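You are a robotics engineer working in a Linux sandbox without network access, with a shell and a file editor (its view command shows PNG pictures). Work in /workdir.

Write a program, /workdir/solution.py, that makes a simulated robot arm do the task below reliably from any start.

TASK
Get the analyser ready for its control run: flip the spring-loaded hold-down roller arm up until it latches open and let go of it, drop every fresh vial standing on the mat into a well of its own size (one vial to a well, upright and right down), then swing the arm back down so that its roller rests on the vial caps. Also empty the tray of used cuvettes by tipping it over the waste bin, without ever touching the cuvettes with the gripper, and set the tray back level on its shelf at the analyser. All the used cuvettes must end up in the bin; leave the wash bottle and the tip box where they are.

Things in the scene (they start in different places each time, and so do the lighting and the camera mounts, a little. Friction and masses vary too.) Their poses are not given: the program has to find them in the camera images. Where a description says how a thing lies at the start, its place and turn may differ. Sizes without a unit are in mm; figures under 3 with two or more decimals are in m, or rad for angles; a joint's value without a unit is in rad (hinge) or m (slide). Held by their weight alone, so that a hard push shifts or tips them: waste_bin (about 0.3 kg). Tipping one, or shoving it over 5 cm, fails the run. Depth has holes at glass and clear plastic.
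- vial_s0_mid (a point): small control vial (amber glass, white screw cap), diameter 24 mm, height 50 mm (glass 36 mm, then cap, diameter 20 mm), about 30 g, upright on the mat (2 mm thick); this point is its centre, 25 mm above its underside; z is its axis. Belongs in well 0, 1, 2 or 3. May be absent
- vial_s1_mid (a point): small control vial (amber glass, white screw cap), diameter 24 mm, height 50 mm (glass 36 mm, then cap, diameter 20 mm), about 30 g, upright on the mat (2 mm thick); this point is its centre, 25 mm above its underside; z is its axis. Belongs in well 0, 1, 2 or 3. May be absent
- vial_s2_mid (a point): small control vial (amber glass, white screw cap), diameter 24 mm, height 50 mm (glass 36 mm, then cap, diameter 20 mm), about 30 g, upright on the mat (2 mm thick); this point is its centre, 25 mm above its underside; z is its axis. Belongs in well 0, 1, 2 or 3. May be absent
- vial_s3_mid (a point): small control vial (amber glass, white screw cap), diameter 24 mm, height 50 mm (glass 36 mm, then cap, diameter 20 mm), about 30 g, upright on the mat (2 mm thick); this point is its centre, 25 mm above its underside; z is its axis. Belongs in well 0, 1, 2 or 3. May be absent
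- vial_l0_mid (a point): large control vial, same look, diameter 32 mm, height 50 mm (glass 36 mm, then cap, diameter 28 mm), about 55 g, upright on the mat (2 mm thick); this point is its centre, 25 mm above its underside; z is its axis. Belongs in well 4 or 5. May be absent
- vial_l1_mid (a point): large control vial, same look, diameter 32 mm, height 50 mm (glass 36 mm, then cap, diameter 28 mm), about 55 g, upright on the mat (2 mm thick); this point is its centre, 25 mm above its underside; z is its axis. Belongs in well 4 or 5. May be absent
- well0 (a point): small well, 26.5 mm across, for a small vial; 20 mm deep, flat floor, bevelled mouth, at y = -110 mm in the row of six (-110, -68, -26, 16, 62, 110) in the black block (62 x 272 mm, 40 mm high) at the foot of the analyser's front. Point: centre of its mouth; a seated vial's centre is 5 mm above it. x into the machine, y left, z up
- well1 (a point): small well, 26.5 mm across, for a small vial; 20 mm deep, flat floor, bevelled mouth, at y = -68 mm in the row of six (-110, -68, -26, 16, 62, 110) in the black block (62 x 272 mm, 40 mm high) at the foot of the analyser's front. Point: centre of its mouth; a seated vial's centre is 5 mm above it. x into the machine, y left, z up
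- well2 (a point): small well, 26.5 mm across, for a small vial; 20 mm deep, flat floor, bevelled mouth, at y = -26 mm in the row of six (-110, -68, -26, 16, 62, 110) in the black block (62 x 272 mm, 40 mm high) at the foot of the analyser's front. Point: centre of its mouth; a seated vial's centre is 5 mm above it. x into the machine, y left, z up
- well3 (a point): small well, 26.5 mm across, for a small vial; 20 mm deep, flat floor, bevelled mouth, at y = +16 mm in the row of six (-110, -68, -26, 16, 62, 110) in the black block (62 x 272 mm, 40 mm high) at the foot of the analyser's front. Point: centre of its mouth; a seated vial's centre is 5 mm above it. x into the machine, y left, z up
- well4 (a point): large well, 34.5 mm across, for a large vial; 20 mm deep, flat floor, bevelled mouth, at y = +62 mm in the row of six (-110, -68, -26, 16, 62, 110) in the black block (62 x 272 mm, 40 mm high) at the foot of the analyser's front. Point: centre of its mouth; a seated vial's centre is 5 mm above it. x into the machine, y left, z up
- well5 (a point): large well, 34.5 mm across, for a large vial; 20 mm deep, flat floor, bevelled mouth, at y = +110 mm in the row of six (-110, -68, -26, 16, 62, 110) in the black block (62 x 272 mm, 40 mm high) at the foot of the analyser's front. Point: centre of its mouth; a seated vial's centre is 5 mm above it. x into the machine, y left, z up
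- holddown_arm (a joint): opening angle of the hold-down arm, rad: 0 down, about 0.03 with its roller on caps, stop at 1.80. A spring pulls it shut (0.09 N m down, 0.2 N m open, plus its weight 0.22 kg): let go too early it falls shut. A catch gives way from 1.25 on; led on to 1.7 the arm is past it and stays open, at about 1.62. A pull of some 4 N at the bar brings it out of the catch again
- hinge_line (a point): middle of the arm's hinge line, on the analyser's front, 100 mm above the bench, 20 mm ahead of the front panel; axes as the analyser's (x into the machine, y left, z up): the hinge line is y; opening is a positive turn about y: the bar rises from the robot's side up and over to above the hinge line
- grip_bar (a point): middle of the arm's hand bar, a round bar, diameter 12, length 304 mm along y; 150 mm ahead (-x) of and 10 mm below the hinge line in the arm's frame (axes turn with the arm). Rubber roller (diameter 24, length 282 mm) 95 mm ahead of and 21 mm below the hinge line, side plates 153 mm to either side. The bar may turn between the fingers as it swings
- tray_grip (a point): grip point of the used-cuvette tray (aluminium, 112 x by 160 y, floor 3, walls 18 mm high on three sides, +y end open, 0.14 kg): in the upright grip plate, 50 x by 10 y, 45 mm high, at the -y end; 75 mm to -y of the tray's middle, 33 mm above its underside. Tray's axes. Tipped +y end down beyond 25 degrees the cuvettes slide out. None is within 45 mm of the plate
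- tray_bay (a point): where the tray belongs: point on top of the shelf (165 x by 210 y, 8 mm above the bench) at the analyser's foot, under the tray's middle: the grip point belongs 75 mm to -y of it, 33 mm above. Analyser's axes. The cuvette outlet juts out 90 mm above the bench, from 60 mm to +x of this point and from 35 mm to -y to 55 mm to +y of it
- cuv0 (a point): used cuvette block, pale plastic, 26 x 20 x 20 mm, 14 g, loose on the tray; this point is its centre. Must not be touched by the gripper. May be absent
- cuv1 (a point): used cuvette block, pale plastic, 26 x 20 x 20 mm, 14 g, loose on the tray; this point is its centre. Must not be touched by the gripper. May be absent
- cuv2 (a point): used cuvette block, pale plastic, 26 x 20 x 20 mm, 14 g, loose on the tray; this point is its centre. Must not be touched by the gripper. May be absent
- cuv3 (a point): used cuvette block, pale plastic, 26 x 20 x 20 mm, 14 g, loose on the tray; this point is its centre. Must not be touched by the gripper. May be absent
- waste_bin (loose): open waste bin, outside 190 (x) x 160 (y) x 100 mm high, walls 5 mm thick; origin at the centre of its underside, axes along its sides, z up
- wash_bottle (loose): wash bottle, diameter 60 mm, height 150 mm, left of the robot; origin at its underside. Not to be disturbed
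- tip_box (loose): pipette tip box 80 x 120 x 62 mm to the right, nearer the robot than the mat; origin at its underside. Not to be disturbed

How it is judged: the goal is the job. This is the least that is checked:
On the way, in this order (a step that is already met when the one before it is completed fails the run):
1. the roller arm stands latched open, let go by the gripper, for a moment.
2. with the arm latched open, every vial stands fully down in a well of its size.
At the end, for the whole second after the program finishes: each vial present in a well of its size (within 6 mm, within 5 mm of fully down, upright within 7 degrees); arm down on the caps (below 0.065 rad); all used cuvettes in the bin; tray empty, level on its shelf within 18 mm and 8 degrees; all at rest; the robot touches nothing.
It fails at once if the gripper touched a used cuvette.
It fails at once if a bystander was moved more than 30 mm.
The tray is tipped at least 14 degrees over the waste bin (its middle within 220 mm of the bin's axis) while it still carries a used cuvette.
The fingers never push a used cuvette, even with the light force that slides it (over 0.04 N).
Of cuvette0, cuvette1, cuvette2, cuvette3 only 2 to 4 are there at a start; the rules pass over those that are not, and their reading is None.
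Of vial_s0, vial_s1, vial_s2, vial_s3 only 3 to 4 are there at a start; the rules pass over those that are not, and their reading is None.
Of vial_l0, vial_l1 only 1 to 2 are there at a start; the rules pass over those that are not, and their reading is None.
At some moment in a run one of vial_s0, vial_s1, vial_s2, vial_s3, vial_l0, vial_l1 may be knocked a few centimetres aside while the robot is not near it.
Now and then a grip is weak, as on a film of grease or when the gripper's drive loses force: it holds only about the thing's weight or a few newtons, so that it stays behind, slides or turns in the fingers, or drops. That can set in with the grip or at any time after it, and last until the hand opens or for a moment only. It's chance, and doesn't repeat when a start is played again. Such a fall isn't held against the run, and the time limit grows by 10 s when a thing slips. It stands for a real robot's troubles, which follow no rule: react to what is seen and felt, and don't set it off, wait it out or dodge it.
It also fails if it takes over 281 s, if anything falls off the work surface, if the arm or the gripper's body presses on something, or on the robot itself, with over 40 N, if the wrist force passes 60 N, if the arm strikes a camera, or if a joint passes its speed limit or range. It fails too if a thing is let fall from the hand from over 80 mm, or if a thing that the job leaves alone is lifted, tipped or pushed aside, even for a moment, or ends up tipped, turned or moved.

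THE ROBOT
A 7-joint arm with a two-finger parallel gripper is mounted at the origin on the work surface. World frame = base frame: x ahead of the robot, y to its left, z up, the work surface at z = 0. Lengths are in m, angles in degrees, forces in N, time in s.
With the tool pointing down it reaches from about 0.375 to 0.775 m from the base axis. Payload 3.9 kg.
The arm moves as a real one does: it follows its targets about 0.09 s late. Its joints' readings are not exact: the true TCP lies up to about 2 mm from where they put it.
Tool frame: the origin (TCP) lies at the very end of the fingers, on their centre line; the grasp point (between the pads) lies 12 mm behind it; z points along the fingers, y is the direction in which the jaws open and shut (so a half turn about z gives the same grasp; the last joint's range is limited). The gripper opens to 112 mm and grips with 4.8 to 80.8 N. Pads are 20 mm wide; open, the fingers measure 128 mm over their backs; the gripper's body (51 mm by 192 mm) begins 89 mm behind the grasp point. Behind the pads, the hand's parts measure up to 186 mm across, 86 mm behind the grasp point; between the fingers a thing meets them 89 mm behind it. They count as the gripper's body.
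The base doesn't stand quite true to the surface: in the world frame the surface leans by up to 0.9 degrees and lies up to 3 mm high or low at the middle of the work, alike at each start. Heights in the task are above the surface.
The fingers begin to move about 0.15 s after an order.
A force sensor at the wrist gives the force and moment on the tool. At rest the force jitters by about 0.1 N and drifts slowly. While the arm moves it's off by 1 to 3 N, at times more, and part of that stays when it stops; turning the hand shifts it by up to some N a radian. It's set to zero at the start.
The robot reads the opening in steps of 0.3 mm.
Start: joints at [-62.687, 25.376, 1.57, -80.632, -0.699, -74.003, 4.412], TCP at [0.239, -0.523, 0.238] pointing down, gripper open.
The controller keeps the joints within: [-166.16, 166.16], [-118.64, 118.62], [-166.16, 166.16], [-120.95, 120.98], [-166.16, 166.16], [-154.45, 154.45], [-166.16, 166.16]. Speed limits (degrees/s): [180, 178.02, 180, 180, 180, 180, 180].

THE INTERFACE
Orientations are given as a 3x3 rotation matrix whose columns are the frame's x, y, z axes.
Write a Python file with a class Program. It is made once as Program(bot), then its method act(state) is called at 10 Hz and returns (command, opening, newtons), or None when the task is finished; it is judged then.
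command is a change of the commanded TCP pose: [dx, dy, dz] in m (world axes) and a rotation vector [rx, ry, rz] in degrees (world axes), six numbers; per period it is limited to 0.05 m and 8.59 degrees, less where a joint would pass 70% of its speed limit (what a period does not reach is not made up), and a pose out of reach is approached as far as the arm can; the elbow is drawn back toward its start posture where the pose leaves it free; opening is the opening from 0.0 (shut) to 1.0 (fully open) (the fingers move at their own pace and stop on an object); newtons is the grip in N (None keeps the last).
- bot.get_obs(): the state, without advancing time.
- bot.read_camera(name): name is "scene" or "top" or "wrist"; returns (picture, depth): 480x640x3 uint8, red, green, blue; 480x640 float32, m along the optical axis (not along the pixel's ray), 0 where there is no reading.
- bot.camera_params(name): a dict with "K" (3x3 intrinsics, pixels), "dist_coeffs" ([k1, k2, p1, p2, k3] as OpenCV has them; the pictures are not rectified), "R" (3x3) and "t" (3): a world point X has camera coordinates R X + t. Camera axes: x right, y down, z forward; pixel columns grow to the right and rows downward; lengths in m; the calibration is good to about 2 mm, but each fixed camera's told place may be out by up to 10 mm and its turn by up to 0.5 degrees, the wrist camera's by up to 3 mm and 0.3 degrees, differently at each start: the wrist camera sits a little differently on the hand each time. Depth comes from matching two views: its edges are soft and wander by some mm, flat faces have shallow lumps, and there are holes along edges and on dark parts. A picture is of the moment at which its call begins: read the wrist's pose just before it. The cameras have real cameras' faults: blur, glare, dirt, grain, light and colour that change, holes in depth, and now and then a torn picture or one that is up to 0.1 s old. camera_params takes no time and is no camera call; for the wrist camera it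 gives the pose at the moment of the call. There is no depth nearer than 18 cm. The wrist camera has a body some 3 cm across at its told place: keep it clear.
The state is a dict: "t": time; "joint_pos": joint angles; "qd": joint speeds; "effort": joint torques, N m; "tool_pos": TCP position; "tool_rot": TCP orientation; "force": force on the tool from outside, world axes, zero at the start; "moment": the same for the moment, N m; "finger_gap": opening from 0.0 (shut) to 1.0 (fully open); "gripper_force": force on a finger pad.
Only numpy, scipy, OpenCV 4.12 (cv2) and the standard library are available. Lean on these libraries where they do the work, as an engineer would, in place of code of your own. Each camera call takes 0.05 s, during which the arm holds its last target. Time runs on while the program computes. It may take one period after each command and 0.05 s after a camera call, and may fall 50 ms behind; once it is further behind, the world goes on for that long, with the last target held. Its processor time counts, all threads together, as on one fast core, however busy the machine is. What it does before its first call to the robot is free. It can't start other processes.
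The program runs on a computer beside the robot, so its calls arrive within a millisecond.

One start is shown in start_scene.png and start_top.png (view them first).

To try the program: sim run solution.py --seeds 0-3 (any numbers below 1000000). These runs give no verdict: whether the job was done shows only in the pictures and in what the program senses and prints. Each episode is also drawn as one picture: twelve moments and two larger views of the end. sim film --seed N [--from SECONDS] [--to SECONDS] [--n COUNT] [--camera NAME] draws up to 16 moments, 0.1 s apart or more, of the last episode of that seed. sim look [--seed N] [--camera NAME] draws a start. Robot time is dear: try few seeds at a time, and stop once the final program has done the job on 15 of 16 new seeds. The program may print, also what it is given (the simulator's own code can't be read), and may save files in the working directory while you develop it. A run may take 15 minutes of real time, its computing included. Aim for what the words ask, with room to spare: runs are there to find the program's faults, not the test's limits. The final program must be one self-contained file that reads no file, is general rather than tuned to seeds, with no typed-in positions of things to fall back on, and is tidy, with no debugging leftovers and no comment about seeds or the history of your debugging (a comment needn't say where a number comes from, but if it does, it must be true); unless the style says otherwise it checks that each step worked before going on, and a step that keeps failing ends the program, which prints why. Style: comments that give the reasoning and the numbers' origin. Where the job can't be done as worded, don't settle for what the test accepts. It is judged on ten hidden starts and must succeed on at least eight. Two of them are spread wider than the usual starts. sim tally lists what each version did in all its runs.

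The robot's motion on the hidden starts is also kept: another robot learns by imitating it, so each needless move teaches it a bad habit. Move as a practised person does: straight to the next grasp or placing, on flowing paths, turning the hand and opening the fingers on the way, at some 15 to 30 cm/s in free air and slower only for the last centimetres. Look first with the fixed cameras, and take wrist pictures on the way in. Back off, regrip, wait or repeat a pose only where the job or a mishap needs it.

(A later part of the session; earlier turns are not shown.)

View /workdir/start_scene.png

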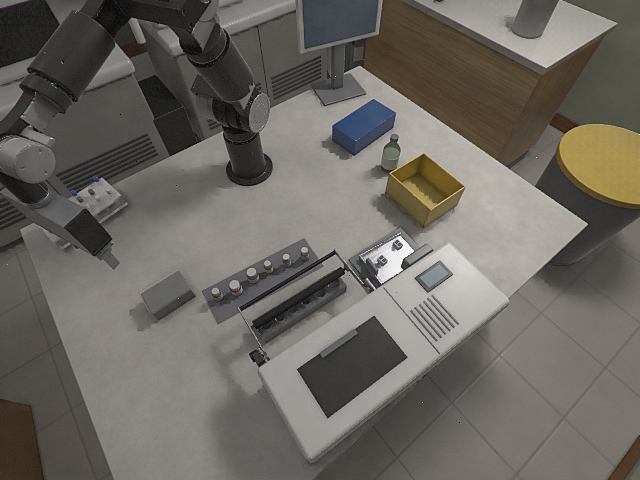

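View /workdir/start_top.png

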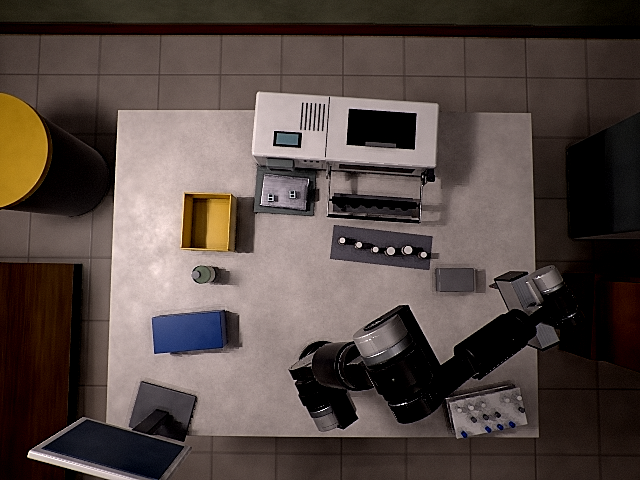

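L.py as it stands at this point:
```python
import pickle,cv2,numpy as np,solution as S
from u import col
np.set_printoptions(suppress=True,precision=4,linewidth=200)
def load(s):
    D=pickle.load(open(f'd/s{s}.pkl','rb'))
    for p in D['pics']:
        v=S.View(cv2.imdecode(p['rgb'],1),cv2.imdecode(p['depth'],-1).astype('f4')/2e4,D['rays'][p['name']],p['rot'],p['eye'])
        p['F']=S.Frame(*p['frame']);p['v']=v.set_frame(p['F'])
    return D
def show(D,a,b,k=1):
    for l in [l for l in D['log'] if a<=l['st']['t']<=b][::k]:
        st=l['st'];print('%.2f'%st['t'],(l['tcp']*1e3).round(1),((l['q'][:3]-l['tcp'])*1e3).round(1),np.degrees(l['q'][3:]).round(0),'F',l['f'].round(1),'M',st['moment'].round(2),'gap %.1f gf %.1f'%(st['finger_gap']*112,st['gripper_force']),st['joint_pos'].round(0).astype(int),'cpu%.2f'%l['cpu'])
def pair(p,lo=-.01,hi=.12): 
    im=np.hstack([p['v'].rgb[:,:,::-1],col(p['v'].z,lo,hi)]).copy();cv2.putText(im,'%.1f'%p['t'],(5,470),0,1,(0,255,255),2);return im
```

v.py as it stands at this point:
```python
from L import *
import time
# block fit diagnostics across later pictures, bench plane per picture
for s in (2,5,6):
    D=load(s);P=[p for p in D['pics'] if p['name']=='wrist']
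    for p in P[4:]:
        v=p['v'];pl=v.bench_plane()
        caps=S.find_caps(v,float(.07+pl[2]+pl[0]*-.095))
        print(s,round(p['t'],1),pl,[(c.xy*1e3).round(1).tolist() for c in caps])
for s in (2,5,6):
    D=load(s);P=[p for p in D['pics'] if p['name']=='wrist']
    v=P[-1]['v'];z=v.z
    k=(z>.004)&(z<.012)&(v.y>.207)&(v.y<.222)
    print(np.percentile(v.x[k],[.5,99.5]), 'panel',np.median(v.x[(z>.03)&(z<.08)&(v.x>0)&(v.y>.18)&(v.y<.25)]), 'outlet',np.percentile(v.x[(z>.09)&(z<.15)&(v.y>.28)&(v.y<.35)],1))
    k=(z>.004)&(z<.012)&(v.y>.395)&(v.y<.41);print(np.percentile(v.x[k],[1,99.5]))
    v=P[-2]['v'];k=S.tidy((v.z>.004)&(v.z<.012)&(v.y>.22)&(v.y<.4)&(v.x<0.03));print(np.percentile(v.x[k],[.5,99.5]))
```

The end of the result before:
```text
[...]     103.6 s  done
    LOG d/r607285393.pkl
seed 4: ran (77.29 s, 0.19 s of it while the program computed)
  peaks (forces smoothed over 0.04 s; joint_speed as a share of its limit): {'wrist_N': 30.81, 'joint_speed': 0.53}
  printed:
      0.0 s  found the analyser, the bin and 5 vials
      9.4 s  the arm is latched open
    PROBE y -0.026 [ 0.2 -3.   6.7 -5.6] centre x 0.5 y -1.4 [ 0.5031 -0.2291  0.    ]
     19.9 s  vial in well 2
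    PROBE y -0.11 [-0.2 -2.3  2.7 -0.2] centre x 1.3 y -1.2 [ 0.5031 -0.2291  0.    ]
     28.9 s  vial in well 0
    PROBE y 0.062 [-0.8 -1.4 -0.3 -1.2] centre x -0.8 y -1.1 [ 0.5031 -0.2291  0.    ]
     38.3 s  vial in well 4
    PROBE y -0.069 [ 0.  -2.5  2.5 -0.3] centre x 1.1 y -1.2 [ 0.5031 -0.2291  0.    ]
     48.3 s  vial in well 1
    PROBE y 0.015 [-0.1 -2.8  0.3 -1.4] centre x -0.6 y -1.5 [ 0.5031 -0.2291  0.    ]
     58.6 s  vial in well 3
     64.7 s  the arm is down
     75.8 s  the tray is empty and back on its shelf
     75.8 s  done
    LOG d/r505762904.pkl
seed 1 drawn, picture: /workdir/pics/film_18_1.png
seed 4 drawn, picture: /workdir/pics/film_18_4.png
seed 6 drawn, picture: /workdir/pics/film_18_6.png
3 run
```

```bash
cd /workdir; cat > v.py <<'E'
from L import *
for s in (1,6,4):
    D=load(s);Lg=D['log'];print('seed',s)
    for a,b in zip(Lg,Lg[1:]):
        if b['st']['gripper_force']>10 and a['st']['gripper_force']<=10 and a['st']['finger_gap']>b['st']['finger_gap']+.005:
            P=[p for p in D['pics'] if p['name']=='wrist' and 0<b['st']['t']-p['t']<2.2]
            o=[]
            for p in P:
                v=p['v'];z=v.z[abs(v.z)<.016];ax=S.hand_rot(b['q'])[:,2];v.shift(-ax*np.percentile(z,30)/ax[2])
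                u=[x for x in S.find_upright(v,.002) if np.linalg.norm(x.centre-b['tcp'])<.01]
                if u:o.append(((u[0].centre-b['tcp'])[:2]@S.turn2(b['q'][3])*1e3).round(1).tolist())
            print('  %.1f'%b['st']['t'],b['tcp'],np.degrees(b['q'][3]).round(),o, P[-1]['v'].bench_plane() if P else '')
    F=np.array([np.linalg.norm(l['f']) for l in Lg]);print([(round(l['st']['t'],1),int(f)) for l,f in zip(Lg,F) if f>17])
D=load(6);show(D,29.3,35)
E
python3 v.py
```

```text
Traceback (most recent call last):
  File "/workdir/v.py", line 3, in <module>
    D=load(s);Lg=D['log'];print('seed',s)
  File "/workdir/L.py", line 5, in load
    D=pickle.load(open(f'd/s{s}.pkl','rb'))
ModuleNotFoundError: No module named 'program'
```

```bash
cd /workdir; sed -i '1a import sys;sys.modules["program"]=S' L.py; python3 v.py
```

```text
seed 1
  4.1 [-0.1503 -0.0003  0.0683] -90.0 [] [-0.0029 -0.0021 -0.0004]
  11.9 [-0.2639  0.0018  0.0271] 50.0 [[0.6, -0.7], [0.4, -0.8], [0.6, -0.9]] [ 0.0009 -0.0018  0.0006]
  21.1 [-0.2651 -0.1121  0.027 ] -0.0 [[0.1, 0.4], [0.4, 0.1], [0.1, 0.1]] [-0.0021  0.0023  0.0005]
  30.5 [-0.2679 -0.1689  0.0269] -0.0 [[-0.4, 0.3], [-0.2, 0.1], [-0.1, -0.0]] [-0.0016  0.0032  0.0009]
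  40.6 [-0.2636 -0.2167  0.0269] -0.0 [[-0.3, -0.1], [-0.4, -0.1], [-0.2, -0.2]] [0.0001 0.003  0.0014]
  50.0 [-0.0023 -0.0002  0.2327] -90.0 [] 
  56.4 [-0.0734  0.2308  0.0209] -0.0 [] [ 0.0031  0.0197 -0.0002]
[(5.1, 19), (5.2, 31), (5.3, 35), (5.4, 37), (5.5, 34), (5.6, 29), (5.7, 23), (32.5, 20), (52.1, 24), (52.2, 28), (62.0, 22)]
seed 6
  4.2 [-0.1504 -0.0003  0.0683] -90.0 [] [-0.0027 -0.003  -0.0004]
  11.9 [-0.2216 -0.0813  0.027 ] 35.0 [[0.9, -0.4], [0.6, -0.2], [0.4, -0.3]] [ 0.0021 -0.0039  0.0007]
  20.9 [-0.2142 -0.1321  0.027 ] -0.0 [[0.1, 0.3], [0.2, 0.3], [0.3, 0.0]] [0.0061 0.0004 0.0015]
  29.8 [-0.2002 -0.1891  0.027 ] -0.0 [[0.2, 0.5], [0.2, 0.2], [0.2, 0.2]] [0.0064 0.0022 0.0019]
  45.7 [-0.2081 -0.186   0.0243] -0.0 [[1.4, -0.4], [1.6, -0.8], [1.8, -1.0]] [0.0062 0.0025 0.002 ]
  57.0 [-0.189  -0.2374  0.0265] -0.0 [[-0.2, -0.4], [-0.2, -0.3], [-0.2, -0.3]] [0.0043 0.0047 0.0026]
  69.5 [-0.1546 -0.2776  0.0263] -20.0 [[0.1, -0.7], [0.1, -0.6]] [0.0083 0.0022 0.0023]
  79.6 [-0.1452 -0.3166  0.0262] -0.0 [[0.4, 0.2], [0.1, -0.1], [0.4, -0.2]] [0.005  0.0035 0.0022]
  89.6 [-0.0027 -0.0001  0.2311] -90.0 [] 
  96.1 [-0.0694  0.2332  0.0207] -1.0 [] [ 0.006   0.021  -0.0002]
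[(5.2, 21), (5.3, 36), (5.4, 46), (5.5, 46), (5.6, 41), (5.7, 34), (5.8, 27), (5.9, 20), (32.6, 18), (34.4, 32), (34.5, 30), (38.4, 25), (38.5, 28), (49.1, 31), (49.2, 29), (101.9, 21)]
seed 4
  4.3 [-0.1502 -0.0005  0.0684] -90.0 [] [-0.0027 -0.0028 -0.0004]
  12.1 [-0.2127 -0.0328  0.027 ] 55.0 [[0.9, -0.5], [0.6, -0.5], [0.6, -0.8]] [ 0.0046 -0.001   0.0013]
  23.3 [-0.2328 -0.1417  0.027 ] 25.0 [[0.2, 0.0], [0.3, 0.1], [0.2, 0.1]] [ 0.0039 -0.0004  0.001 ]
  32.1 [-0.2332 -0.1999  0.027 ] -0.0 [[0.1, 0.4], [0.2, 0.2], [0.3, 0.1]] [0.0013 0.0037 0.0018]
  42.2 [-0.251  -0.2482  0.027 ] -0.0 [[0.2, 0.3], [0.2, 0.3], [0.4, 0.4]] [0.0027 0.0042 0.0024]
  51.9 [-0.251  -0.3058  0.0269] -0.0 [[-0.4, -0.2], [-0.3, 0.2], [-0.3, 0.0]] [0.0039 0.0033 0.0025]
  62.1 [-0.0028 -0.0005  0.2313] -90.0 [] 
  68.6 [-0.071  0.233  0.021] 1.0 [] [0.0106 0.0201 0.0003]
[(5.4, 19), (5.5, 29), (5.6, 29), (5.7, 23), (74.1, 23)]
29.38 [-201.7 -189.4   37.9] [  1.7   0.5 -10.9] [-0.  0. 10.] F [-4.1 -0.5 -0.5] M [-0.04  0.33 -0.1 ] gap 34.1 gf 0.0 [ -31   30   -2 -110   13  -33  -42] cpu0.00
29.48 [-200.7 -189.    29.7] [ 0.7  0.1 -2.7] [-0.  0. 10.] F [-3.9 -0.8 -0.9] M [-0.02  0.33 -0.1 ] gap 34.1 gf 0.0 [ -31   31   -2 -110   13  -32  -42] cpu0.00
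29.57 [-200.4 -189.    26.9] [0.3 0.1 0.1] [-0.  0. 10.] F [-3.4 -0.1 -0.9] M [ 0.01  0.3  -0.1 ] gap 34.1 gf 0.0 [ -31   31   -2 -110   13  -31  -42] cpu0.00
29.68 [-200.2 -189.2   27. ] [0.2 0.2 0. ] [-0.  0. 10.] F [-3.7 -0.6 -0.6] M [-0.01  0.29 -0.08] gap 31.4 gf 0.0 [ -31   31   -2 -110   13  -31  -42] cpu0.00
29.77 [-200.2 -189.1   27. ] [0.2 0.2 3.6] [-0.  0. 10.] F [-3.6 -0.8 -0.5] M [ 0.01  0.29 -0.08] gap 23.1 gf 15.0 [ -31   31   -2 -110   13  -31  -42] cpu0.00
29.88 [-200.2 -189.1   27. ] [ 0.2  0.2 14.1] [-0.  0. 10.] F [-3.6 -0.6 -0.2] M [ 0.    0.31 -0.09] gap 23.1 gf 15.0 [ -31   31   -2 -110   13  -31  -42] cpu0.00
29.98 [-201.9 -187.3   29. ] [ 1.8 -1.7 29.6] [-0.  0. 10.] F [-3.4 -0.5 -1.2] M [-0.03  0.35 -0.1 ] gap 23.5 gf 8.0 [ -31   31   -2 -110   13  -32  -42] cpu0.00
30.07 [-202.8 -185.9   40.5] [ 2.9 -2.9 41.8] [-0.  0. 10.] F [-4.5 -0.3 -2.7] M [ 0.01  0.34 -0.09] gap 23.5 gf 7.0 [ -31   29   -2 -110   13  -34  -41] cpu0.00
30.18 [-202.4 -187.2   60.1] [ 6.3  4.5 40.2] [-0.  0. 10.] F [-4.5 -0.5 -2.5] M [-0.03  0.35 -0.09] gap 23.5 gf 7.0 [ -31   28   -2 -109   12  -36  -41] cpu0.00
30.27 [-200.8 -186.9   83. ] [14.4 19.1 24.8] [-0.  0. 10.] F [-3.8 -1.3  1. ] M [-0.11  0.34 -0.11] gap 23.5 gf 7.0 [ -31   25   -3 -108   11  -39  -40] cpu0.00
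30.38 [-195.2 -180.3  100. ] [22.9 34.5  8. ] [-0.  0. 10.] F [-5.5 -2.8  0.9] M [-0.17  0.38 -0.13] gap 23.5 gf 7.0 [ -29   24   -3 -107   11  -41  -38] cpu0.00
30.48 [-184.6 -164.3  106.5] [27.5 42.1  1.5] [-0.  0. 10.] F [-4.7 -2.5  0.4] M [-0.14  0.33 -0.11] gap 23.5 gf 7.0 [ -27   23   -3 -107   10  -41  -35] cpu0.00
30.57 [-171.7 -141.5  107.1] [29.8 42.9  0.9] [-0.  0. 10.] F [-5.2 -0.5 -1.2] M [-0.01  0.37 -0.1 ] gap 23.5 gf 7.0 [ -24   23   -3 -107    9  -41  -31] cpu0.00
30.68 [-157.2 -117.6  108.9] [30.5 42.6 -0.9] [-0.  0. 10.] F [-4.8  0.6 -0.6] M [-0.02  0.34 -0.08] gap 23.5 gf 7.0 [ -20   23   -3 -107    9  -41  -27] cpu0.00
30.77 [-141.6  -94.6  110.4] [29.5 42.3 -2.4] [-0.  0. 10.] F [-4.3 -1.  -1.3] M [-0.02  0.32 -0.11] gap 23.5 gf 7.0 [ -17   24   -3 -106    8  -41  -24] cpu0.00
30.88 [-126.4  -72.   110.7] [25.5 37.  -4.4] [-0.  0. 10.] F [-3.8 -1.6 -1. ] M [-0.01  0.34 -0.1 ] gap 23.5 gf 7.0 [ -14   24   -3 -105    7  -41  -20] cpu0.00
30.98 [-112.1  -51.3  110.5] [ 16.9  25.2 -11.7] [-0.  0. 10.] F [-3.3 -0.4 -0.8] M [ 0.06  0.28 -0.1 ] gap 23.5 gf 7.0 [ -11   25   -3 -104    6  -41  -16] cpu0.00
31.07 [-102.6  -35.8  107.6] [  7.4   9.8 -19.6] [-0.  0. 10.] F [-4.2 -0.2 -0.1] M [ 0.09  0.29 -0.07] gap 23.5 gf 7.0 [  -9   25   -3 -104    6  -41  -14] cpu0.00
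31.18 [-96.5 -28.4  99.7] [  1.3   2.4 -19.7] [-0.  0. 10.] F [-3.5 -0.2 -0.7] M [ 0.09  0.32 -0.08] gap 23.5 gf 7.0 [  -8   26   -3 -104    6  -40  -13] cpu0.00
31.27 [-93.1 -28.2  89.9] [ -2.    2.2 -16.9] [-0.  0. 10.] F [-3.3 -0.7 -1.1] M [-0.03  0.29 -0.1 ] gap 23.5 gf 7.0 [  -8   27   -3 -104    6  -39  -13] cpu0.00
31.38 [-94.4 -28.   80.3] [ -0.8   2.  -11.3] [-0.  0. 10.] F [-4.6 -0.5 -0.5] M [-0.03  0.37 -0.09] gap 23.5 gf 7.0 [  -8   28   -3 -104    6  -38  -13] cpu0.00
31.48 [-95.  -27.5  73.2] [-0.2  1.5 -4.2] [-0.  0. 10.] F [-4.7 -1.1 -0.8] M [-0.01  0.36 -0.12] gap 23.5 gf 7.0 [  -8   29   -3 -105    6  -37  -13] cpu0.00
31.57 [-95.3 -27.2  69.6] [ 0.1  1.2 -0.6] [-0.  0. 10.] F [-4.4 -1.  -1.4] M [-0.    0.35 -0.11] gap 23.5 gf 7.0 [  -8   29   -3 -105    6  -37  -13] cpu0.00
31.68 [-95.2 -27.2  69.4] [-0.   1.2 -0.4] [-0.  0. 10.] F [-4.2 -0.7 -0.7] M [-0.02  0.32 -0.11] gap 23.5 gf 7.0 [  -8   29   -3 -105    6  -36  -13] cpu0.00
31.77 [-95.1 -27.2  69.4] [-0.   1.2 -0.4] [-0.  0. 10.] F [-4.2 -0.8 -0.9] M [-0.01  0.34 -0.12] gap 23.5 gf 7.0 [  -8   29   -3 -105    6  -36  -13] cpu0.00
31.88 [-95.1 -27.1  69.4] [-0.1  1.1 -0.4] [-0.  0. 10.] F [-4.4 -0.9 -0.8] M [-0.02  0.34 -0.11] gap 23.5 gf 7.0 [  -8   29   -3 -105    6  -36  -13] cpu0.00
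31.98 [-95.1 -27.   69.4] [-0.1  1.  -0.4] [-0.  0. 10.] F [-4.5 -0.7 -0.9] M [-0.01  0.35 -0.11] gap 23.5 gf 7.0 [  -8   29   -3 -105    6  -36  -13] cpu0.00
32.08 [-95.1 -26.9  69.4] [-0.1  0.9 -0.4] [-0.  0. 10.] F [-4.4 -1.1 -0.4] M [-0.04  0.35 -0.12] gap 23.5 gf 7.0 [  -8   29   -3 -105    6  -36  -13] cpu0.00
32.17 [-95.4 -26.1  69. ] [ 0.2  0.1 -2.5] [-0.  0. 10.] F [-4.9 -0.7 -0.9] M [-0.03  0.36 -0.12] gap 23.5 gf 7.0 [  -8   29   -3 -105    6  -36  -13] cpu0.00
32.27 [-95.2 -25.6  68.9] [-0.  -0.4 -6. ] [-0.  0. 10.] F [-4.5 -1.  -0.7] M [-0.01  0.35 -0.11] gap 23.5 gf 7.0 [  -8   29   -3 -105    6  -36  -13] cpu0.00
32.38 [-94.6 -25.5  67.2] [-0.6 -0.5 -7.9] [-0.  0. 10.] F [-4.7 -0.8  0.3] M [-0.02  0.34 -0.1 ] gap 23.5 gf 7.0 [  -8   29   -3 -105    6  -36  -13] cpu0.00
32.48 [-94.7 -25.3  63.2] [-0.5 -0.7 -7.6] [-0.  0. 10.] F [-3.8 -0.7  0.4] M [-0.08  0.3  -0.12] gap 23.5 gf 7.0 [  -8   30   -2 -105    6  -36  -13] cpu0.00
32.58 [-92.6 -26.1  61.2] [-2.6  0.1 -0. ] [-0.  0. 10.] F [-5.5 -5.9 16.6] M [-1.15  0.03 -0.37] gap 23.5 gf 15.2 [  -8   30   -2 -105    6  -35  -14] cpu0.00
32.67 [-93.6 -26.1  58.5] [-1.8 -0.4  8.2] [-0.  0. 10.] F [-3.6 -7.1 -3.7] M [-1.67  0.33 -0.38] gap 23.5 gf 14.9 [  -8   30   -2 -105    6  -35  -14] cpu0.00
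32.77 [-94.7 -25.9  58.7] [-0.8 -1.2 13.4] [-0.  0. 10.] F [-1.2 -8.8 -0.3] M [-2.06 -0.35 -0.46] gap 23.5 gf 15.0 [  -8   30   -2 -105    6  -35  -14] cpu0.00
32.88 [-97.5 -24.9  61.2] [ 1.9 -2.4 12.8] [-0.  0. 10.] F [-1.4 -5.6 -2.6] M [-1.43 -0.16 -0.34] gap 23.5 gf 15.1 [  -8   30   -2 -105    6  -36  -14] cpu0.00
32.98 [-98.7 -24.   65.5] [ 3.1 -3.2  7.8] [-0.  0. 10.] F [-4.7 -1.6 -0.6] M [-0.1   0.38 -0.11] gap 23.5 gf 15.0 [  -8   29   -2 -105    6  -37  -14] cpu0.00
33.08 [-97.8 -23.9  68.9] [ 2.2 -3.3  0.1] [-0.  0. 10.] F [-3.9 -1.1 -0.2] M [-0.04  0.31 -0.09] gap 23.5 gf 15.0 [  -8   29   -2 -105    6  -37  -14] cpu0.00
33.17 [-97.1 -23.9  69.8] [ 1.4 -3.3 -0.8] [-0.  0. 10.] F [-4.5 -0.3 -1.3] M [ 0.02  0.37 -0.1 ] gap 23.5 gf 15.0 [  -8   29   -2 -105    6  -37  -14] cpu0.00
33.27 [-96.1 -24.2  69.9] [ 0.5 -3.  -0.9] [-0.  0. 10.] F [-4.1 -0.8 -0.6] M [-0.02  0.33 -0.1 ] gap 23.5 gf 15.0 [  -8   29   -2 -105    6  -37  -14] cpu0.00
33.38 [-95.4 -24.3  70.1] [-0.2 -2.9 -1.1] [-0.  0. 10.] F [-4.1 -0.9 -0.5] M [-0.03  0.32 -0.11] gap 23.5 gf 15.0 [  -8   29   -2 -105    6  -37  -14] cpu0.00
33.48 [-95.1 -24.4  70.1] [-0.5 -2.8 -1.1] [-0.  0. 10.] F [-4.  -0.6 -0.3] M [-0.02  0.33 -0.09] gap 23.5 gf 15.0 [  -8   29   -2 -105    6  -37  -14] cpu0.00
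33.58 [-95.  -24.5  70.1] [-0.6 -2.8 -1.1] [-0.  0. 10.] F [-4.  -0.7 -0.2] M [-0.03  0.35 -0.08] gap 23.5 gf 15.0 [  -8   29   -2 -105    6  -37  -14] cpu0.00
33.67 [-94.9 -24.5  70.2] [-0.4 -1.4 -0.6] [ 0.  0. 10.] F [-4.1 -0.8 -0.5] M [-0.03  0.34 -0.09] gap 23.5 gf 15.0 [  -8   29   -2 -105    6  -36  -14] cpu0.00
33.77 [-94.9 -25.1  70.2] [-0.7 -2.2 -1.2] [-0.  0. 10.] F [-3.7 -0.2 -0.5] M [-0.    0.34 -0.09] gap 23.5 gf 15.0 [  -8   29   -2 -105    6  -36  -14] cpu0.00
33.88 [-95.1 -26.5  70.1] [-0.6 -0.7 -1.1] [-0.  0. 10.] F [-3.7 -1.   0.1] M [-0.04  0.33 -0.1 ] gap 23.5 gf 15.0 [  -8   29   -2 -105    6  -36  -14] cpu0.00
33.98 [-95.7 -27.9  69.1] [ 0.1  0.7 -2.6] [-0.  0. 10.] F [-3.8 -0.6 -0.1] M [-0.04  0.34 -0.1 ] gap 23.5 gf 15.0 [  -8   29   -3 -105    6  -36  -14] cpu0.00
34.08 [-95.7 -28.9  68.2] [ 0.1  1.6 -5.3] [-0.  0. 10.] F [-4.  -0.7 -0.1] M [-0.04  0.33 -0.1 ] gap 23.5 gf 15.0 [  -8   29   -3 -105    6  -36  -14] cpu0.00
34.17 [-94.6 -29.5  66.1] [-1.1  2.3 -6.8] [-0.  0. 10.] F [-3.7 -1.1 -0.8] M [-0.02  0.3  -0.07] gap 23.5 gf 15.0 [  -8   30   -3 -105    6  -36  -14] cpu0.00
34.27 [-94.  -30.2  62.7] [-1.7  3.  -7. ] [-0.  0. 10.] F [-3.2 -0.8 -0.8] M [-0.02  0.3  -0.08] gap 23.5 gf 15.0 [  -8   30   -3 -105    6  -35  -14] cpu0.00
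34.38 [-93.1 -30.5  60.9] [-2.5  3.3 -0. ] [-0.  0. 10.] F [-10.3   6.3  30.7] M [1.26 0.47 0.17] gap 23.5 gf 15.5 [  -8   30   -3 -105    6  -35  -14] cpu0.00
34.48 [-92.6 -30.8  60. ] [-3.3  4.1  6.4] [-0.  0. 10.] F [-9.1  4.9 28.6] M [0.99 0.33 0.1 ] gap 23.8 gf 15.5 [  -8   30   -3 -105    6  -35  -14] cpu0.00
34.58 [-93.2 -30.8  60.3] [-3.1  4.4 11.7] [-0.  0. 10.] F [-1.8 -0.8  8.5] M [-0.23 -0.41 -0.1 ] gap 23.8 gf 15.1 [  -8   30   -3 -105    6  -35  -14] cpu0.00
34.67 [-97.1 -29.7  61.7] [ 0.7  3.5 12.3] [-0.  0. 10.] F [-3.6  0.3 -1.2] M [ 0.03  0.32 -0.1 ] gap 23.5 gf 14.8 [  -8   30   -3 -105    6  -36  -14] cpu0.00
34.77 [-99.8 -29.7  65.9] [3.4 3.5 7.3] [-0.  0. 10.] F [-4.8 -0.7 -1.5] M [ 0.01  0.39 -0.09] gap 23.5 gf 14.8 [  -8   29   -3 -105    6  -37  -13] cpu0.00
34.88 [-99.  -30.3  69.7] [ 2.6  4.1 -0.7] [-0.  0. 10.] F [-4.3 -0.1 -0.6] M [-0.01  0.31 -0.11] gap 23.5 gf 14.8 [  -8   29   -3 -105    6  -37  -13] cpu0.00
34.98 [-98.6 -30.4  70.3] [ 2.2  4.2 -1.3] [-0.  0. 10.] F [-3.8 -0.6 -0.8] M [-0.02  0.3  -0.1 ] gap 23.5 gf 14.8 [  -8   29   -3 -105    6  -37  -13] cpu0.00
```

```bash
cd /workdir; cat > v.py <<'E'
from L import *
D=load(6);show(D,4.0,6.8);print();show(D,89.5,92.3);print();show(D,101.2,102.3);print();D=load(1);show(D,50,52.5)
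E
python3 v.py | cut -c1-135
```

```text
4.08 [-151.1   -0.3   68.3] [ 1.1  0.3 -0.3] [-90.   0.  -0.] F [ 1.1 -0.9  0.1] M [-0.03 -0.01 -0.02] gap 14.2 gf 0.0 [  -9   28    2 
4.17 [-150.4   -0.3   68.3] [0.5 0.3 1. ] [-90.   0.  -0.] F [ 5.6 -1.3 -0.1] M [-0.19 -0.93 -0.03] gap 11.6 gf 15.0 [  -9   28    1 -1
4.28 [-150.4   -0.3   68.5] [0.2 0.3 4.9] [-90.   0.  -0.] F [ 1.5 -0.9 -1. ] M [-0.06 -0.04 -0.01] gap 11.6 gf 15.0 [  -9   28    1 -1
4.38 [-150.5   -0.3   69.2] [ 0.3  0.3 10.8] [-90.   0.  -0.] F [ 3.1 -0.8 -2.4] M [-0.11 -0.39 -0.03] gap 11.6 gf 15.0 [  -8   28    1
4.47 [-150.7   -0.2   71.6] [ 0.9  0.2 17.5] [-90.   0.  -0.] F [ 5.2 -2.1 -4. ] M [-0.24 -0.71 -0.01] gap 11.6 gf 15.0 [  -8   28    1
4.58 [-150.9   -0.2   79. ] [ 2.3  0.2 21.4] [-90.   0.  -0.] F [ 4.7 -2.  -3. ] M [-0.17 -0.58 -0.02] gap 11.6 gf 15.0 [  -8   27    1
4.67 [-150.4   -0.1   90.1] [ 4.2  0.1 23.5] [-90.   0.  -0.] F [ 3.8 -1.  -2.7] M [-0.06 -0.42 -0.02] gap 11.6 gf 15.0 [  -8   26    1
4.78 [-148.6   -0.1  103.1] [ 6.5  0.1 25.2] [-90.   0.  -0.] F [ 4.2 -0.8 -3.8] M [-0.01 -0.35 -0.01] gap 11.6 gf 15.1 [  -8   25    1
4.88 [-145.4    0.   117.1] [ 9.4 -0.  26.6] [-90.   0.  -0.] F [ 4.9 -0.4 -5.1] M [ 0.05 -0.52 -0.01] gap 11.2 gf 15.1 [  -8   25    1
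4.97 [-140.1    0.1  132.1] [12.5 -0.1 27.2] [-90.   0.  -0.] F [ 6.6  1.7 -5.6] M [ 0.6  -1.1   0.01] gap 10.9 gf 15.4 [  -8   24    1
5.08 [-132.4    0.1  147.7] [15.9 -0.1 26.2] [-90.   0.  -0.] F [11.4  7.1 -9.3] M [ 1.65 -1.88  0.05] gap 10.9 gf 15.8 [ -8  24   1 -9
5.17 [-122.2    0.3  163.2] [18.5 -0.3 24.2] [-90.   0.  -0.] F [ 15.1   0.4 -15.7] M [ 0.27 -2.66  0.01] gap 10.9 gf 15.0 [ -8  23   1
5.28 [-107.1    0.6  180.2] [17.7 -0.6 18.8] [-90.   0.  -0.] F [ 24.1  -4.6 -26.5] M [-0.85 -4.25 -0.06] gap 10.9 gf 14.8 [ -8  23   1
5.38 [-93.2   1.1 194.1] [18.9 -1.1 14.5] [-90.   0.  -0.] F [ 26.5  -8.8 -36.9] M [-1.77 -4.71 -0.11] gap 10.9 gf 17.3 [ -8  24   1 -9
5.47 [-80.6   1.4 203.8] [21.6 -1.4 12. ] [-90.   0.  -0.] F [ 23.4  -9.5 -38.9] M [-1.78 -4.1  -0.09] gap 11.2 gf 16.7 [ -8  25   2 -8
5.58 [-68.1   1.7 211.7] [23.9 -1.7  9.3] [-90.   0.  -0.] F [ 18.4  -8.7 -36.6] M [-1.6  -3.11 -0.05] gap 11.2 gf 16.1 [ -8  26   2 -8
5.67 [-55.1   1.9 218.3] [24.8 -1.9  5.8] [-90.   0.  -0.] F [ 12.1  -6.3 -31.8] M [-1.31 -2.04 -0.02] gap 11.6 gf 15.0 [ -8  28   3 -8
5.78 [-43.5   2.1 222.7] [25.5 -2.1  2.9] [-90.   0.  -0.] F [  2.8  -6.  -26.4] M [-1.02 -0.46  0.02] gap 11.6 gf 15.0 [ -9  29   3 -7
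5.88 [-30.6   2.1 226.4] [23.  -2.1 -0.4] [-90.   0.  -0.] F [  2.6  -4.4 -19.6] M [-0.79 -0.1  -0.01] gap 11.6 gf 15.0 [ -9  31   4 -7
5.97 [-18.6   2.1 228.7] [19.2 -2.1 -3.1] [-90.   0.  -0.] F [  0.8  -3.2 -13.4] M [-0.66  0.18 -0.03] gap 11.6 gf 15.0 [ -9  32   4 -7
6.08 [ -8.2   2.1 229.9] [14.9 -2.1 -4.5] [-90.   0.  -0.] F [ 0.3 -3.4 -7.8] M [-0.57  0.26 -0.01] gap 11.6 gf 15.0 [ -9  33   5 -69  
6.17 [  0.1   2.  230.3] [10.2 -2.  -5. ] [-90.   0.  -0.] F [-0.9 -2.4 -3.2] M [-0.32  0.65 -0.01] gap 11.6 gf 15.0 [ -9  34   5 -68  
6.28 [  6.9   2.  230.3] [ 4.7 -2.  -4.7] [-90.   0.  -0.] F [-1.1 -0.4  5.7] M [ 0.09  0.7  -0.01] gap 11.6 gf 15.0 [ -9  35   5 -66  
6.38 [ 11.3   2.  229.7] [ 0.3 -2.  -4.2] [-90.   0.  -0.] F [-0.2  1.3  8.1] M [ 0.38  0.44 -0.01] gap 11.6 gf 15.0 [ -9  35   6 -66  
6.47 [ 12.4   2.  229.6] [-0.9 -2.  -4. ] [-90.   0.  -0.] F [-0.7  1.4  7.2] M [0.47 0.49 0.02] gap 11.6 gf 15.0 [ -9  35   6 -65  -3 
6.58 [ 12.4   1.8 229.5] [-0.8 -1.8 -3.9] [-90.   0.  -0.] F [ 0.5 -0.5  0.7] M [0.1  0.24 0.01] gap 14.6 gf 1.1 [ -9  35   6 -65  -3 -
6.67 [ 12.2   0.9 228.8] [-0.7 -0.9 -3.2] [-90.   0.  -0.] F [ 0.3 -0.6  0.8] M [ 0.12  0.26 -0.  ] gap 25.1 gf 1.0 [ -9  35   6 -65  -
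6.78 [ 12.1   0.2 227.9] [-0.5 -0.2 -2.4] [-90.   0.  -0.] F [ 0.4 -0.3  0.4] M [ 0.13  0.22 -0.01] gap 37.4 gf 0.6 [ -9  35   6 -65  -

89.53 [ -2.8  -0.1 231.9] [0.2 0.1 2.4] [-90.   0.  -0.] F [ 1.4 -0.8  0. ] M [-0.02 -0.03 -0.01] gap 20.2 gf 0.0 [ -2  37  -6 -64   4 
89.62 [ -2.7  -0.1 231.1] [-1.1  0.1  3.2] [-90.   0.  -0.] F [ 1.5 -0.5  0.4] M [-0.02 -0.1  -0.01] gap 11.6 gf 14.8 [ -3  36  -6 -65 
89.72 [ -3.2  -0.1 231.1] [-4.3  0.1  2.9] [-90.   0.  -0.] F [ 3.  -1.5 -6.9] M [-0.28 -0.43 -0.  ] gap 11.6 gf 15.0 [ -3  36  -6 -65 
89.83 [ -4.6  -0.1 231.2] [-8.7  0.1  1.7] [-90.   0.  -0.] F [  5.7  -2.4 -12.3] M [-0.44 -1.02  0.01] gap 11.6 gf 15.0 [ -3  36  -5 -
89.92 [ -8.9  -0.1 231.1] [-12.3   0.1  -0. ] [-90.   0.  -0.] F [  4.8  -2.6 -13.3] M [-0.47 -0.84 -0.01] gap 11.6 gf 15.0 [ -3  35  -
90.03 [-15.7  -0.1 230.8] [-15.3   0.1  -2.3] [-90.   0.  -0.] F [  4.5  -2.8 -13.5] M [-0.44 -0.72 -0.01] gap 11.6 gf 15.0 [ -3  34  -
90.12 [-23.9  -0.2 229.9] [-18.3   0.2  -4.7] [-90.   0.  -0.] F [ 3.5 -2.1 -8.7] M [-0.28 -0.54  0.03] gap 11.6 gf 15.0 [ -3  33  -5 -
90.22 [-33.7  -0.2 228.2] [-21.1   0.2  -7.4] [-90.   0.  -0.] F [ 1.8 -1.9 -3.5] M [-0.38 -0.31 -0.  ] gap 11.6 gf 15.0 [ -3  32  -5 -
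90.33 [-45.2  -0.2 225.4] [-23.    0.2 -10.7] [-90.   0.  -0.] F [ 0.7 -3.6  0.3] M [-0.64  0.08  0.  ] gap 11.6 gf 15.0 [ -3  31  -5 -
90.42 [-57.7  -0.5 221. ] [-23.9   0.5 -14.3] [-90.   0.  -0.] F [ 0.9  3.1 -0. ] M [ 0.8  -0.17  0.02] gap 11.6 gf 15.0 [ -3  30  -5 -
90.53 [-70.8  -0.7 214.7] [-23.8   0.7 -17.7] [-90.   0.  -0.] F [1.  2.7 0.3] M [ 0.79 -0.17 -0.  ] gap 11.6 gf 15.0 [ -3  28  -5 -81 
90.62 [-84.2  -0.9 206.5] [-22.6   0.9 -20.9] [-90.   0.  -0.] F [1.5 3.4 0.9] M [ 0.89 -0.15  0.01] gap 11.6 gf 15.0 [ -3  27  -5 -84 
90.72 [-97.   -1.  196.5] [-20.5   1.  -23.5] [-90.   0.  -0.] F [1.  2.9 0.1] M [ 0.71 -0.11  0.  ] gap 11.6 gf 15.0 [ -3  26  -6 -87 
90.83 [-108.8   -1.2  185. ] [-17.8   1.2 -25.5] [-90.   0.  -0.] F [ 0.9  2.1 -0.3] M [ 0.63 -0.1  -0.  ] gap 11.6 gf 15.0 [ -3  25  -
90.92 [-119.2   -1.3  172.2] [-14.6   1.3 -26.5] [-90.   0.  -0.] F [ 0.3  1.7 -0.5] M [ 0.54 -0.1  -0.01] gap 11.6 gf 15.0 [ -2  25  -
91.03 [-128.    -1.4  158.6] [-11.3   1.4 -26.5] [-90.   0.  -0.] F [0.5 1.8 0.3] M [ 0.44 -0.07 -0.03] gap 11.6 gf 15.0 [ -2  25  -6 -
91.12 [-134.2   -1.5  146.5] [ -8.9   1.5 -27.1] [-90.   0.  -0.] F [ 1.1 -0.1 -0.9] M [ 0.19 -0.22 -0.01] gap 11.6 gf 15.0 [ -2  25  -
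91.22 [-138.6   -1.6  135.7] [ -6.9   1.6 -27.9] [-90.   0.  -0.] F [-0.3 -0.6 -0.4] M [ 0.05 -0.01 -0.01] gap 11.6 gf 15.0 [ -2  25  -
91.33 [-142.6   -1.7  123.8] [ -4.2   1.7 -25.9] [-90.   0.  -0.] F [-1.3 -0.4  0.3] M [ 0.05  0.27 -0.02] gap 11.6 gf 15.0 [  -2   26 
91.42 [-145.5   -1.7  112.1] [ -1.8   1.7 -22.2] [-90.   0.  -0.] F [-2.9 -2.2  1. ] M [-0.24  0.73 -0.01] gap 11.6 gf 15.0 [  -2   26 
91.53 [-147.6   -1.8  100.5] [  0.1   1.8 -16.5] [-90.   0.  -0.] F [-4.4 -2.9 -0. ] M [-0.44  0.89  0.02] gap 11.6 gf 15.0 [  -2   27 
91.62 [-148.6   -1.8   91.7] [  1.    1.8 -11.2] [-90.   0.  -0.] F [-4.  -3.1 -2. ] M [-0.55  0.89  0.01] gap 11.6 gf 15.0 [  -2   28 
91.72 [-149.    -1.8   86. ] [ 1.4  1.8 -6.7] [-90.   0.  -0.] F [-3.3 -4.7 -1.4] M [-0.66  0.9   0.  ] gap 11.6 gf 14.9 [  -3   28   -
91.83 [-149.1   -1.8   82.9] [ 1.5  1.8 -3.6] [-90.   0.  -0.] F [-3.8 -5.  -1.1] M [-0.83  0.92  0.02] gap 11.6 gf 14.9 [  -3   28   -
91.92 [-149.1   -1.8   81.9] [ 1.5  1.8 -2.6] [-90.   0.  -0.] F [-3.7 -5.6 -1.1] M [-1.    0.96  0.01] gap 11.2 gf 15.0 [  -3   28   -
92.03 [-148.2   -1.4   81.8] [ 0.6  1.4 -2.4] [-90.   0.  -0.] F [ 1.8 -1.4  0.4] M [-0.04 -0.05  0.01] gap 14.2 gf 0.0 [  -3   28   -6
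92.12 [-147.     0.1   81.5] [-0.6 -0.1 -2.2] [-90.   0.  -0.] F [ 1.2 -0.4  0.1] M [-0.02 -0.04 -0.02] gap 24.8 gf 0.0 [  -3   28   -5
92.22 [-146.8    0.5   81.3] [-0.8 -0.5  1.6] [-90.   0.  -0.] F [ 1.3 -1.   0.4] M [-0.03 -0.03  0.  ] gap 34.4 gf 0.0 [  -3   28   -5

101.28 [-94.3 231.6  62.4] [ 20.3   1.4 -17.4] [-0.  0. 10.] F [-4.1 -0.9 -3.9] M [-0.11  0.47 -0.08] gap 9.6 gf 70.0 [  23   31   -5 -
101.38 [-83.5 231.8  51.8] [  9.5   1.2 -15.2] [-0.  0. 10.] F [-4.4 -1.1 -2.1] M [-0.11  0.37 -0.11] gap 9.6 gf 70.0 [  23   33   -5 -
101.47 [-75.3 232.7  43.7] [  1.3   0.3 -15.3] [-0.  0. 10.] F [-3.2 -0.7 -1.5] M [-0.07  0.22 -0.11] gap 9.6 gf 70.0 [  22   34   -4 -
101.58 [-72.6 233.5  36.5] [ -1.4  -0.5 -14.6] [-0.  0. 10.] F [-3.4 -0.5 -2.5] M [-0.09  0.39 -0.09] gap 9.6 gf 70.0 [  22   35   -4 -
101.67 [-71.4 234.   29.4] [ -2.6  -1.  -10.4] [-0.  0. 10.] F [-3.3  0.  -2.1] M [-0.07  0.37 -0.12] gap 9.6 gf 70.0 [  22   36   -4 -
101.78 [-72.9 233.5  22.6] [-1.1 -0.5 -3.6] [-0.  0. 10.] F [-4.  -1.  -3.1] M [-0.1   0.41 -0.11] gap 9.6 gf 70.0 [  22   36   -4 -102
101.88 [-73.2 233.2  20.2] [-0.8 -0.2 -1.2] [-0.  0. 10.] F [-9.  -0.4 19.2] M [-0.06  0.67 -0.08] gap 9.6 gf 70.0 [  22   36   -4 -102
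101.97 [-73.2 233.4  20. ] [-0.8 -0.4 -1. ] [-0.  0. 10.] F [-3.9 -1.  -0. ] M [-0.07  0.3  -0.12] gap 12.2 gf 0.0 [  22   36   -4 -102
102.08 [-73.1 233.6  19.9] [-0.9 -0.6 -0.9] [-0.  0. 10.] F [-4.  -0.4 -0.1] M [-0.    0.31 -0.08] gap 23.1 gf 0.0 [  22   36   -4 -102
102.17 [-73.2 233.7  19.9] [-1.3 -0.7  2.2] [-0.  0. 10.] F [-4.  -0.9 -0.7] M [-0.02  0.32 -0.08] gap 27.4 gf 0.0 [  22   36   -4 -102
102.28 [-73.3 233.8  19.9] [-2.8 -0.7 11.4] [-0.  0. 10.] F [-4.  -0.8 -0.7] M [-0.02  0.3  -0.1 ] gap 27.8 gf 0.0 [  22   36   -4 -102

50.05 [ -2.2  -0.2 232.7] [-5.3  0.2  2.6] [-90.   0.  -0.] F [-0.5  0.5  8.3] M [ 0.26 -0.18 -0.02] gap 11.6 gf 15.0 [ -9  40  -3 -58 
50.15 [ -3.4  -0.2 232.6] [-10.1   0.2   2.5] [-90.   0.  -0.] F [ 1.6 -0.2  6.3] M [ 0.13 -0.58 -0.03] gap 11.6 gf 15.0 [ -9  39  -2 -
50.25 [ -6.9  -0.2 232.5] [-14.7   0.2   1.7] [-90.   0.  -0.] F [ 2.9 -0.   3.6] M [ 0.07 -0.88 -0.02] gap 11.6 gf 15.0 [ -9  39  -2 -
50.35 [-14.6  -0.2 231.9] [-17.2   0.2   0.5] [-90.   0.  -0.] F [ 0.6 -1.1  1.6] M [-0.11 -0.56  0.01] gap 11.6 gf 15.0 [ -9  38  -2 -
50.45 [-23.7  -0.2 231. ] [-19.8   0.2  -1.7] [-90.   0.  -0.] F [-0.9 -3.5  1.5] M [-0.64 -0.36 -0.03] gap 11.6 gf 15.0 [ -9  37  -2 -
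50.55 [-33.8  -0.1 229.2] [-22.7   0.1  -4.3] [-90.   0.  -0.] F [-0.8 -7.3  0.8] M [-1.36 -0.24 -0.02] gap 11.6 gf 15.0 [ -9  36  -2 -
50.65 [-46.4  -0.1 225.7] [-23.7   0.1  -7.1] [-90.   0.  -0.] F [-2.2 -3.6 -0.6] M [-0.74  0.04 -0.05] gap 11.6 gf 15.0 [-10  34  -2 -
50.75 [-59.5  -0.4 221.1] [-24.5   0.4 -10.7] [-90.   0.  -0.] F [-1.8 -2.6  0.8] M [-0.34 -0.08 -0.05] gap 11.6 gf 15.0 [-10  33  -3 -
50.85 [-73.   -0.4 214.8] [-24.4   0.4 -14.5] [-90.   0.  -0.] F [-1.2 -3.   0.3] M [-0.53 -0.12 -0.07] gap 11.6 gf 15.0 [-10  32  -3 -
50.95 [-86.7  -0.5 206.4] [-23.2   0.5 -17.7] [-90.   0.  -0.] F [-1.  -3.5  0.4] M [-0.6  -0.14 -0.07] gap 11.6 gf 15.0 [-10  31  -3 -
51.05 [-100.    -0.5  196.1] [-21.    0.5 -20.5] [-90.   0.  -0.] F [-2.1 -3.5 -0.2] M [-0.64 -0.13 -0.08] gap 11.6 gf 15.0 [-10  30  -
51.15 [-112.2   -0.6  184.3] [-18.1   0.6 -22.6] [-90.   0.  -0.] F [-3.1 -3.7 -0. ] M [-0.72 -0.09 -0.1 ] gap 11.6 gf 15.0 [-10  29  -
51.25 [-122.9   -0.7  171.2] [-14.9   0.7 -23.7] [-90.   0.  -0.] F [-1.9 -4.2 -1.3] M [-0.82 -0.16 -0.13] gap 11.6 gf 15.0 [-10  28  -
51.35 [-131.7   -0.8  157.4] [-11.7   0.8 -23.9] [-90.   0.  -0.] F [-0.6 -4.9 -1. ] M [-0.94 -0.32 -0.1 ] gap 11.6 gf 15.0 [-10  28  -
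51.45 [-137.9   -1.   144.9] [ -9.5   1.  -24.5] [-90.   0.  -0.] F [ 0.7 -5.4 -2.1] M [-0.99 -0.7  -0.13] gap 11.6 gf 15.0 [-10  28  -
51.55 [-141.9   -1.1  134. ] [ -7.8   1.1 -25.6] [-90.   0.  -0.] F [ 1.8 -5.1 -1.3] M [-0.83 -0.76 -0.13] gap 11.6 gf 15.0 [-10  28  -
51.65 [-145.4   -1.2  121.9] [ -5.7   1.2 -23.7] [-90.   0.  -0.] F [ 1.7 -2.5 -1.4] M [-0.4  -0.9  -0.09] gap 11.6 gf 15.0 [-10  29  -
51.75 [-147.7   -1.3  110.3] [ -3.8   1.3 -20.2] [-90.   0.  -0.] F [ 3.7 -1.2 -1.2] M [-0.16 -1.2  -0.09] gap 11.6 gf 15.0 [-10  30  -
51.85 [-148.9   -1.5   99.7] [ -2.3   1.5 -15.6] [-90.   0.  -0.] F [ 6.2  0.5 -0.8] M [ 0.44 -1.62 -0.04] gap 11.6 gf 15.0 [-11  30  -
51.95 [-149.3   -1.5   91.6] [ -1.7   1.5 -11.2] [-90.   0.  -0.] F [ 4.3 -0.4 -1.3] M [ 0.11 -1.51 -0.05] gap 11.6 gf 15.0 [-11  31  -
52.05 [-149.3   -1.5   86. ] [-1.5  1.5 -6.8] [-90.   0.  -0.] F [ 4. -1. -1.] M [-0.01 -1.39 -0.07] gap 11.6 gf 15.0 [-11  31  -4 -98 
52.15 [-149.2   -1.5   83.5] [-1.6  1.5 -4.3] [-90.   0.  -0.] F [ 1.   1.8 24.7] M [ 0.51 -0.5  -0.05] gap 11.6 gf 15.0 [-11  31  -4 -
52.25 [-149.2   -1.5   83.5] [-1.6  1.5 -4.3] [-90.   0.  -0.] F [-1.6  2.4 28.2] M [ 0.54  0.02 -0.03] gap 11.6 gf 15.0 [-11  31  -4 -
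52.35 [-150.1   -1.1   82.6] [-0.7  1.1 -3.3] [-90.   0.  -0.] F [-0.9 -0.5  1.3] M [-0.05  0.01 -0.02] gap 14.2 gf 0.0 [-11  31  -4 -9
52.45 [-151.5   -0.2   81.2] [ 0.7  0.2 -2. ] [-90.   0.  -0.] F [-1.5 -0.1  0.3] M [-0.02  0.04 -0.01] gap 25.1 gf 0.0 [-11  32  -4 -9
```

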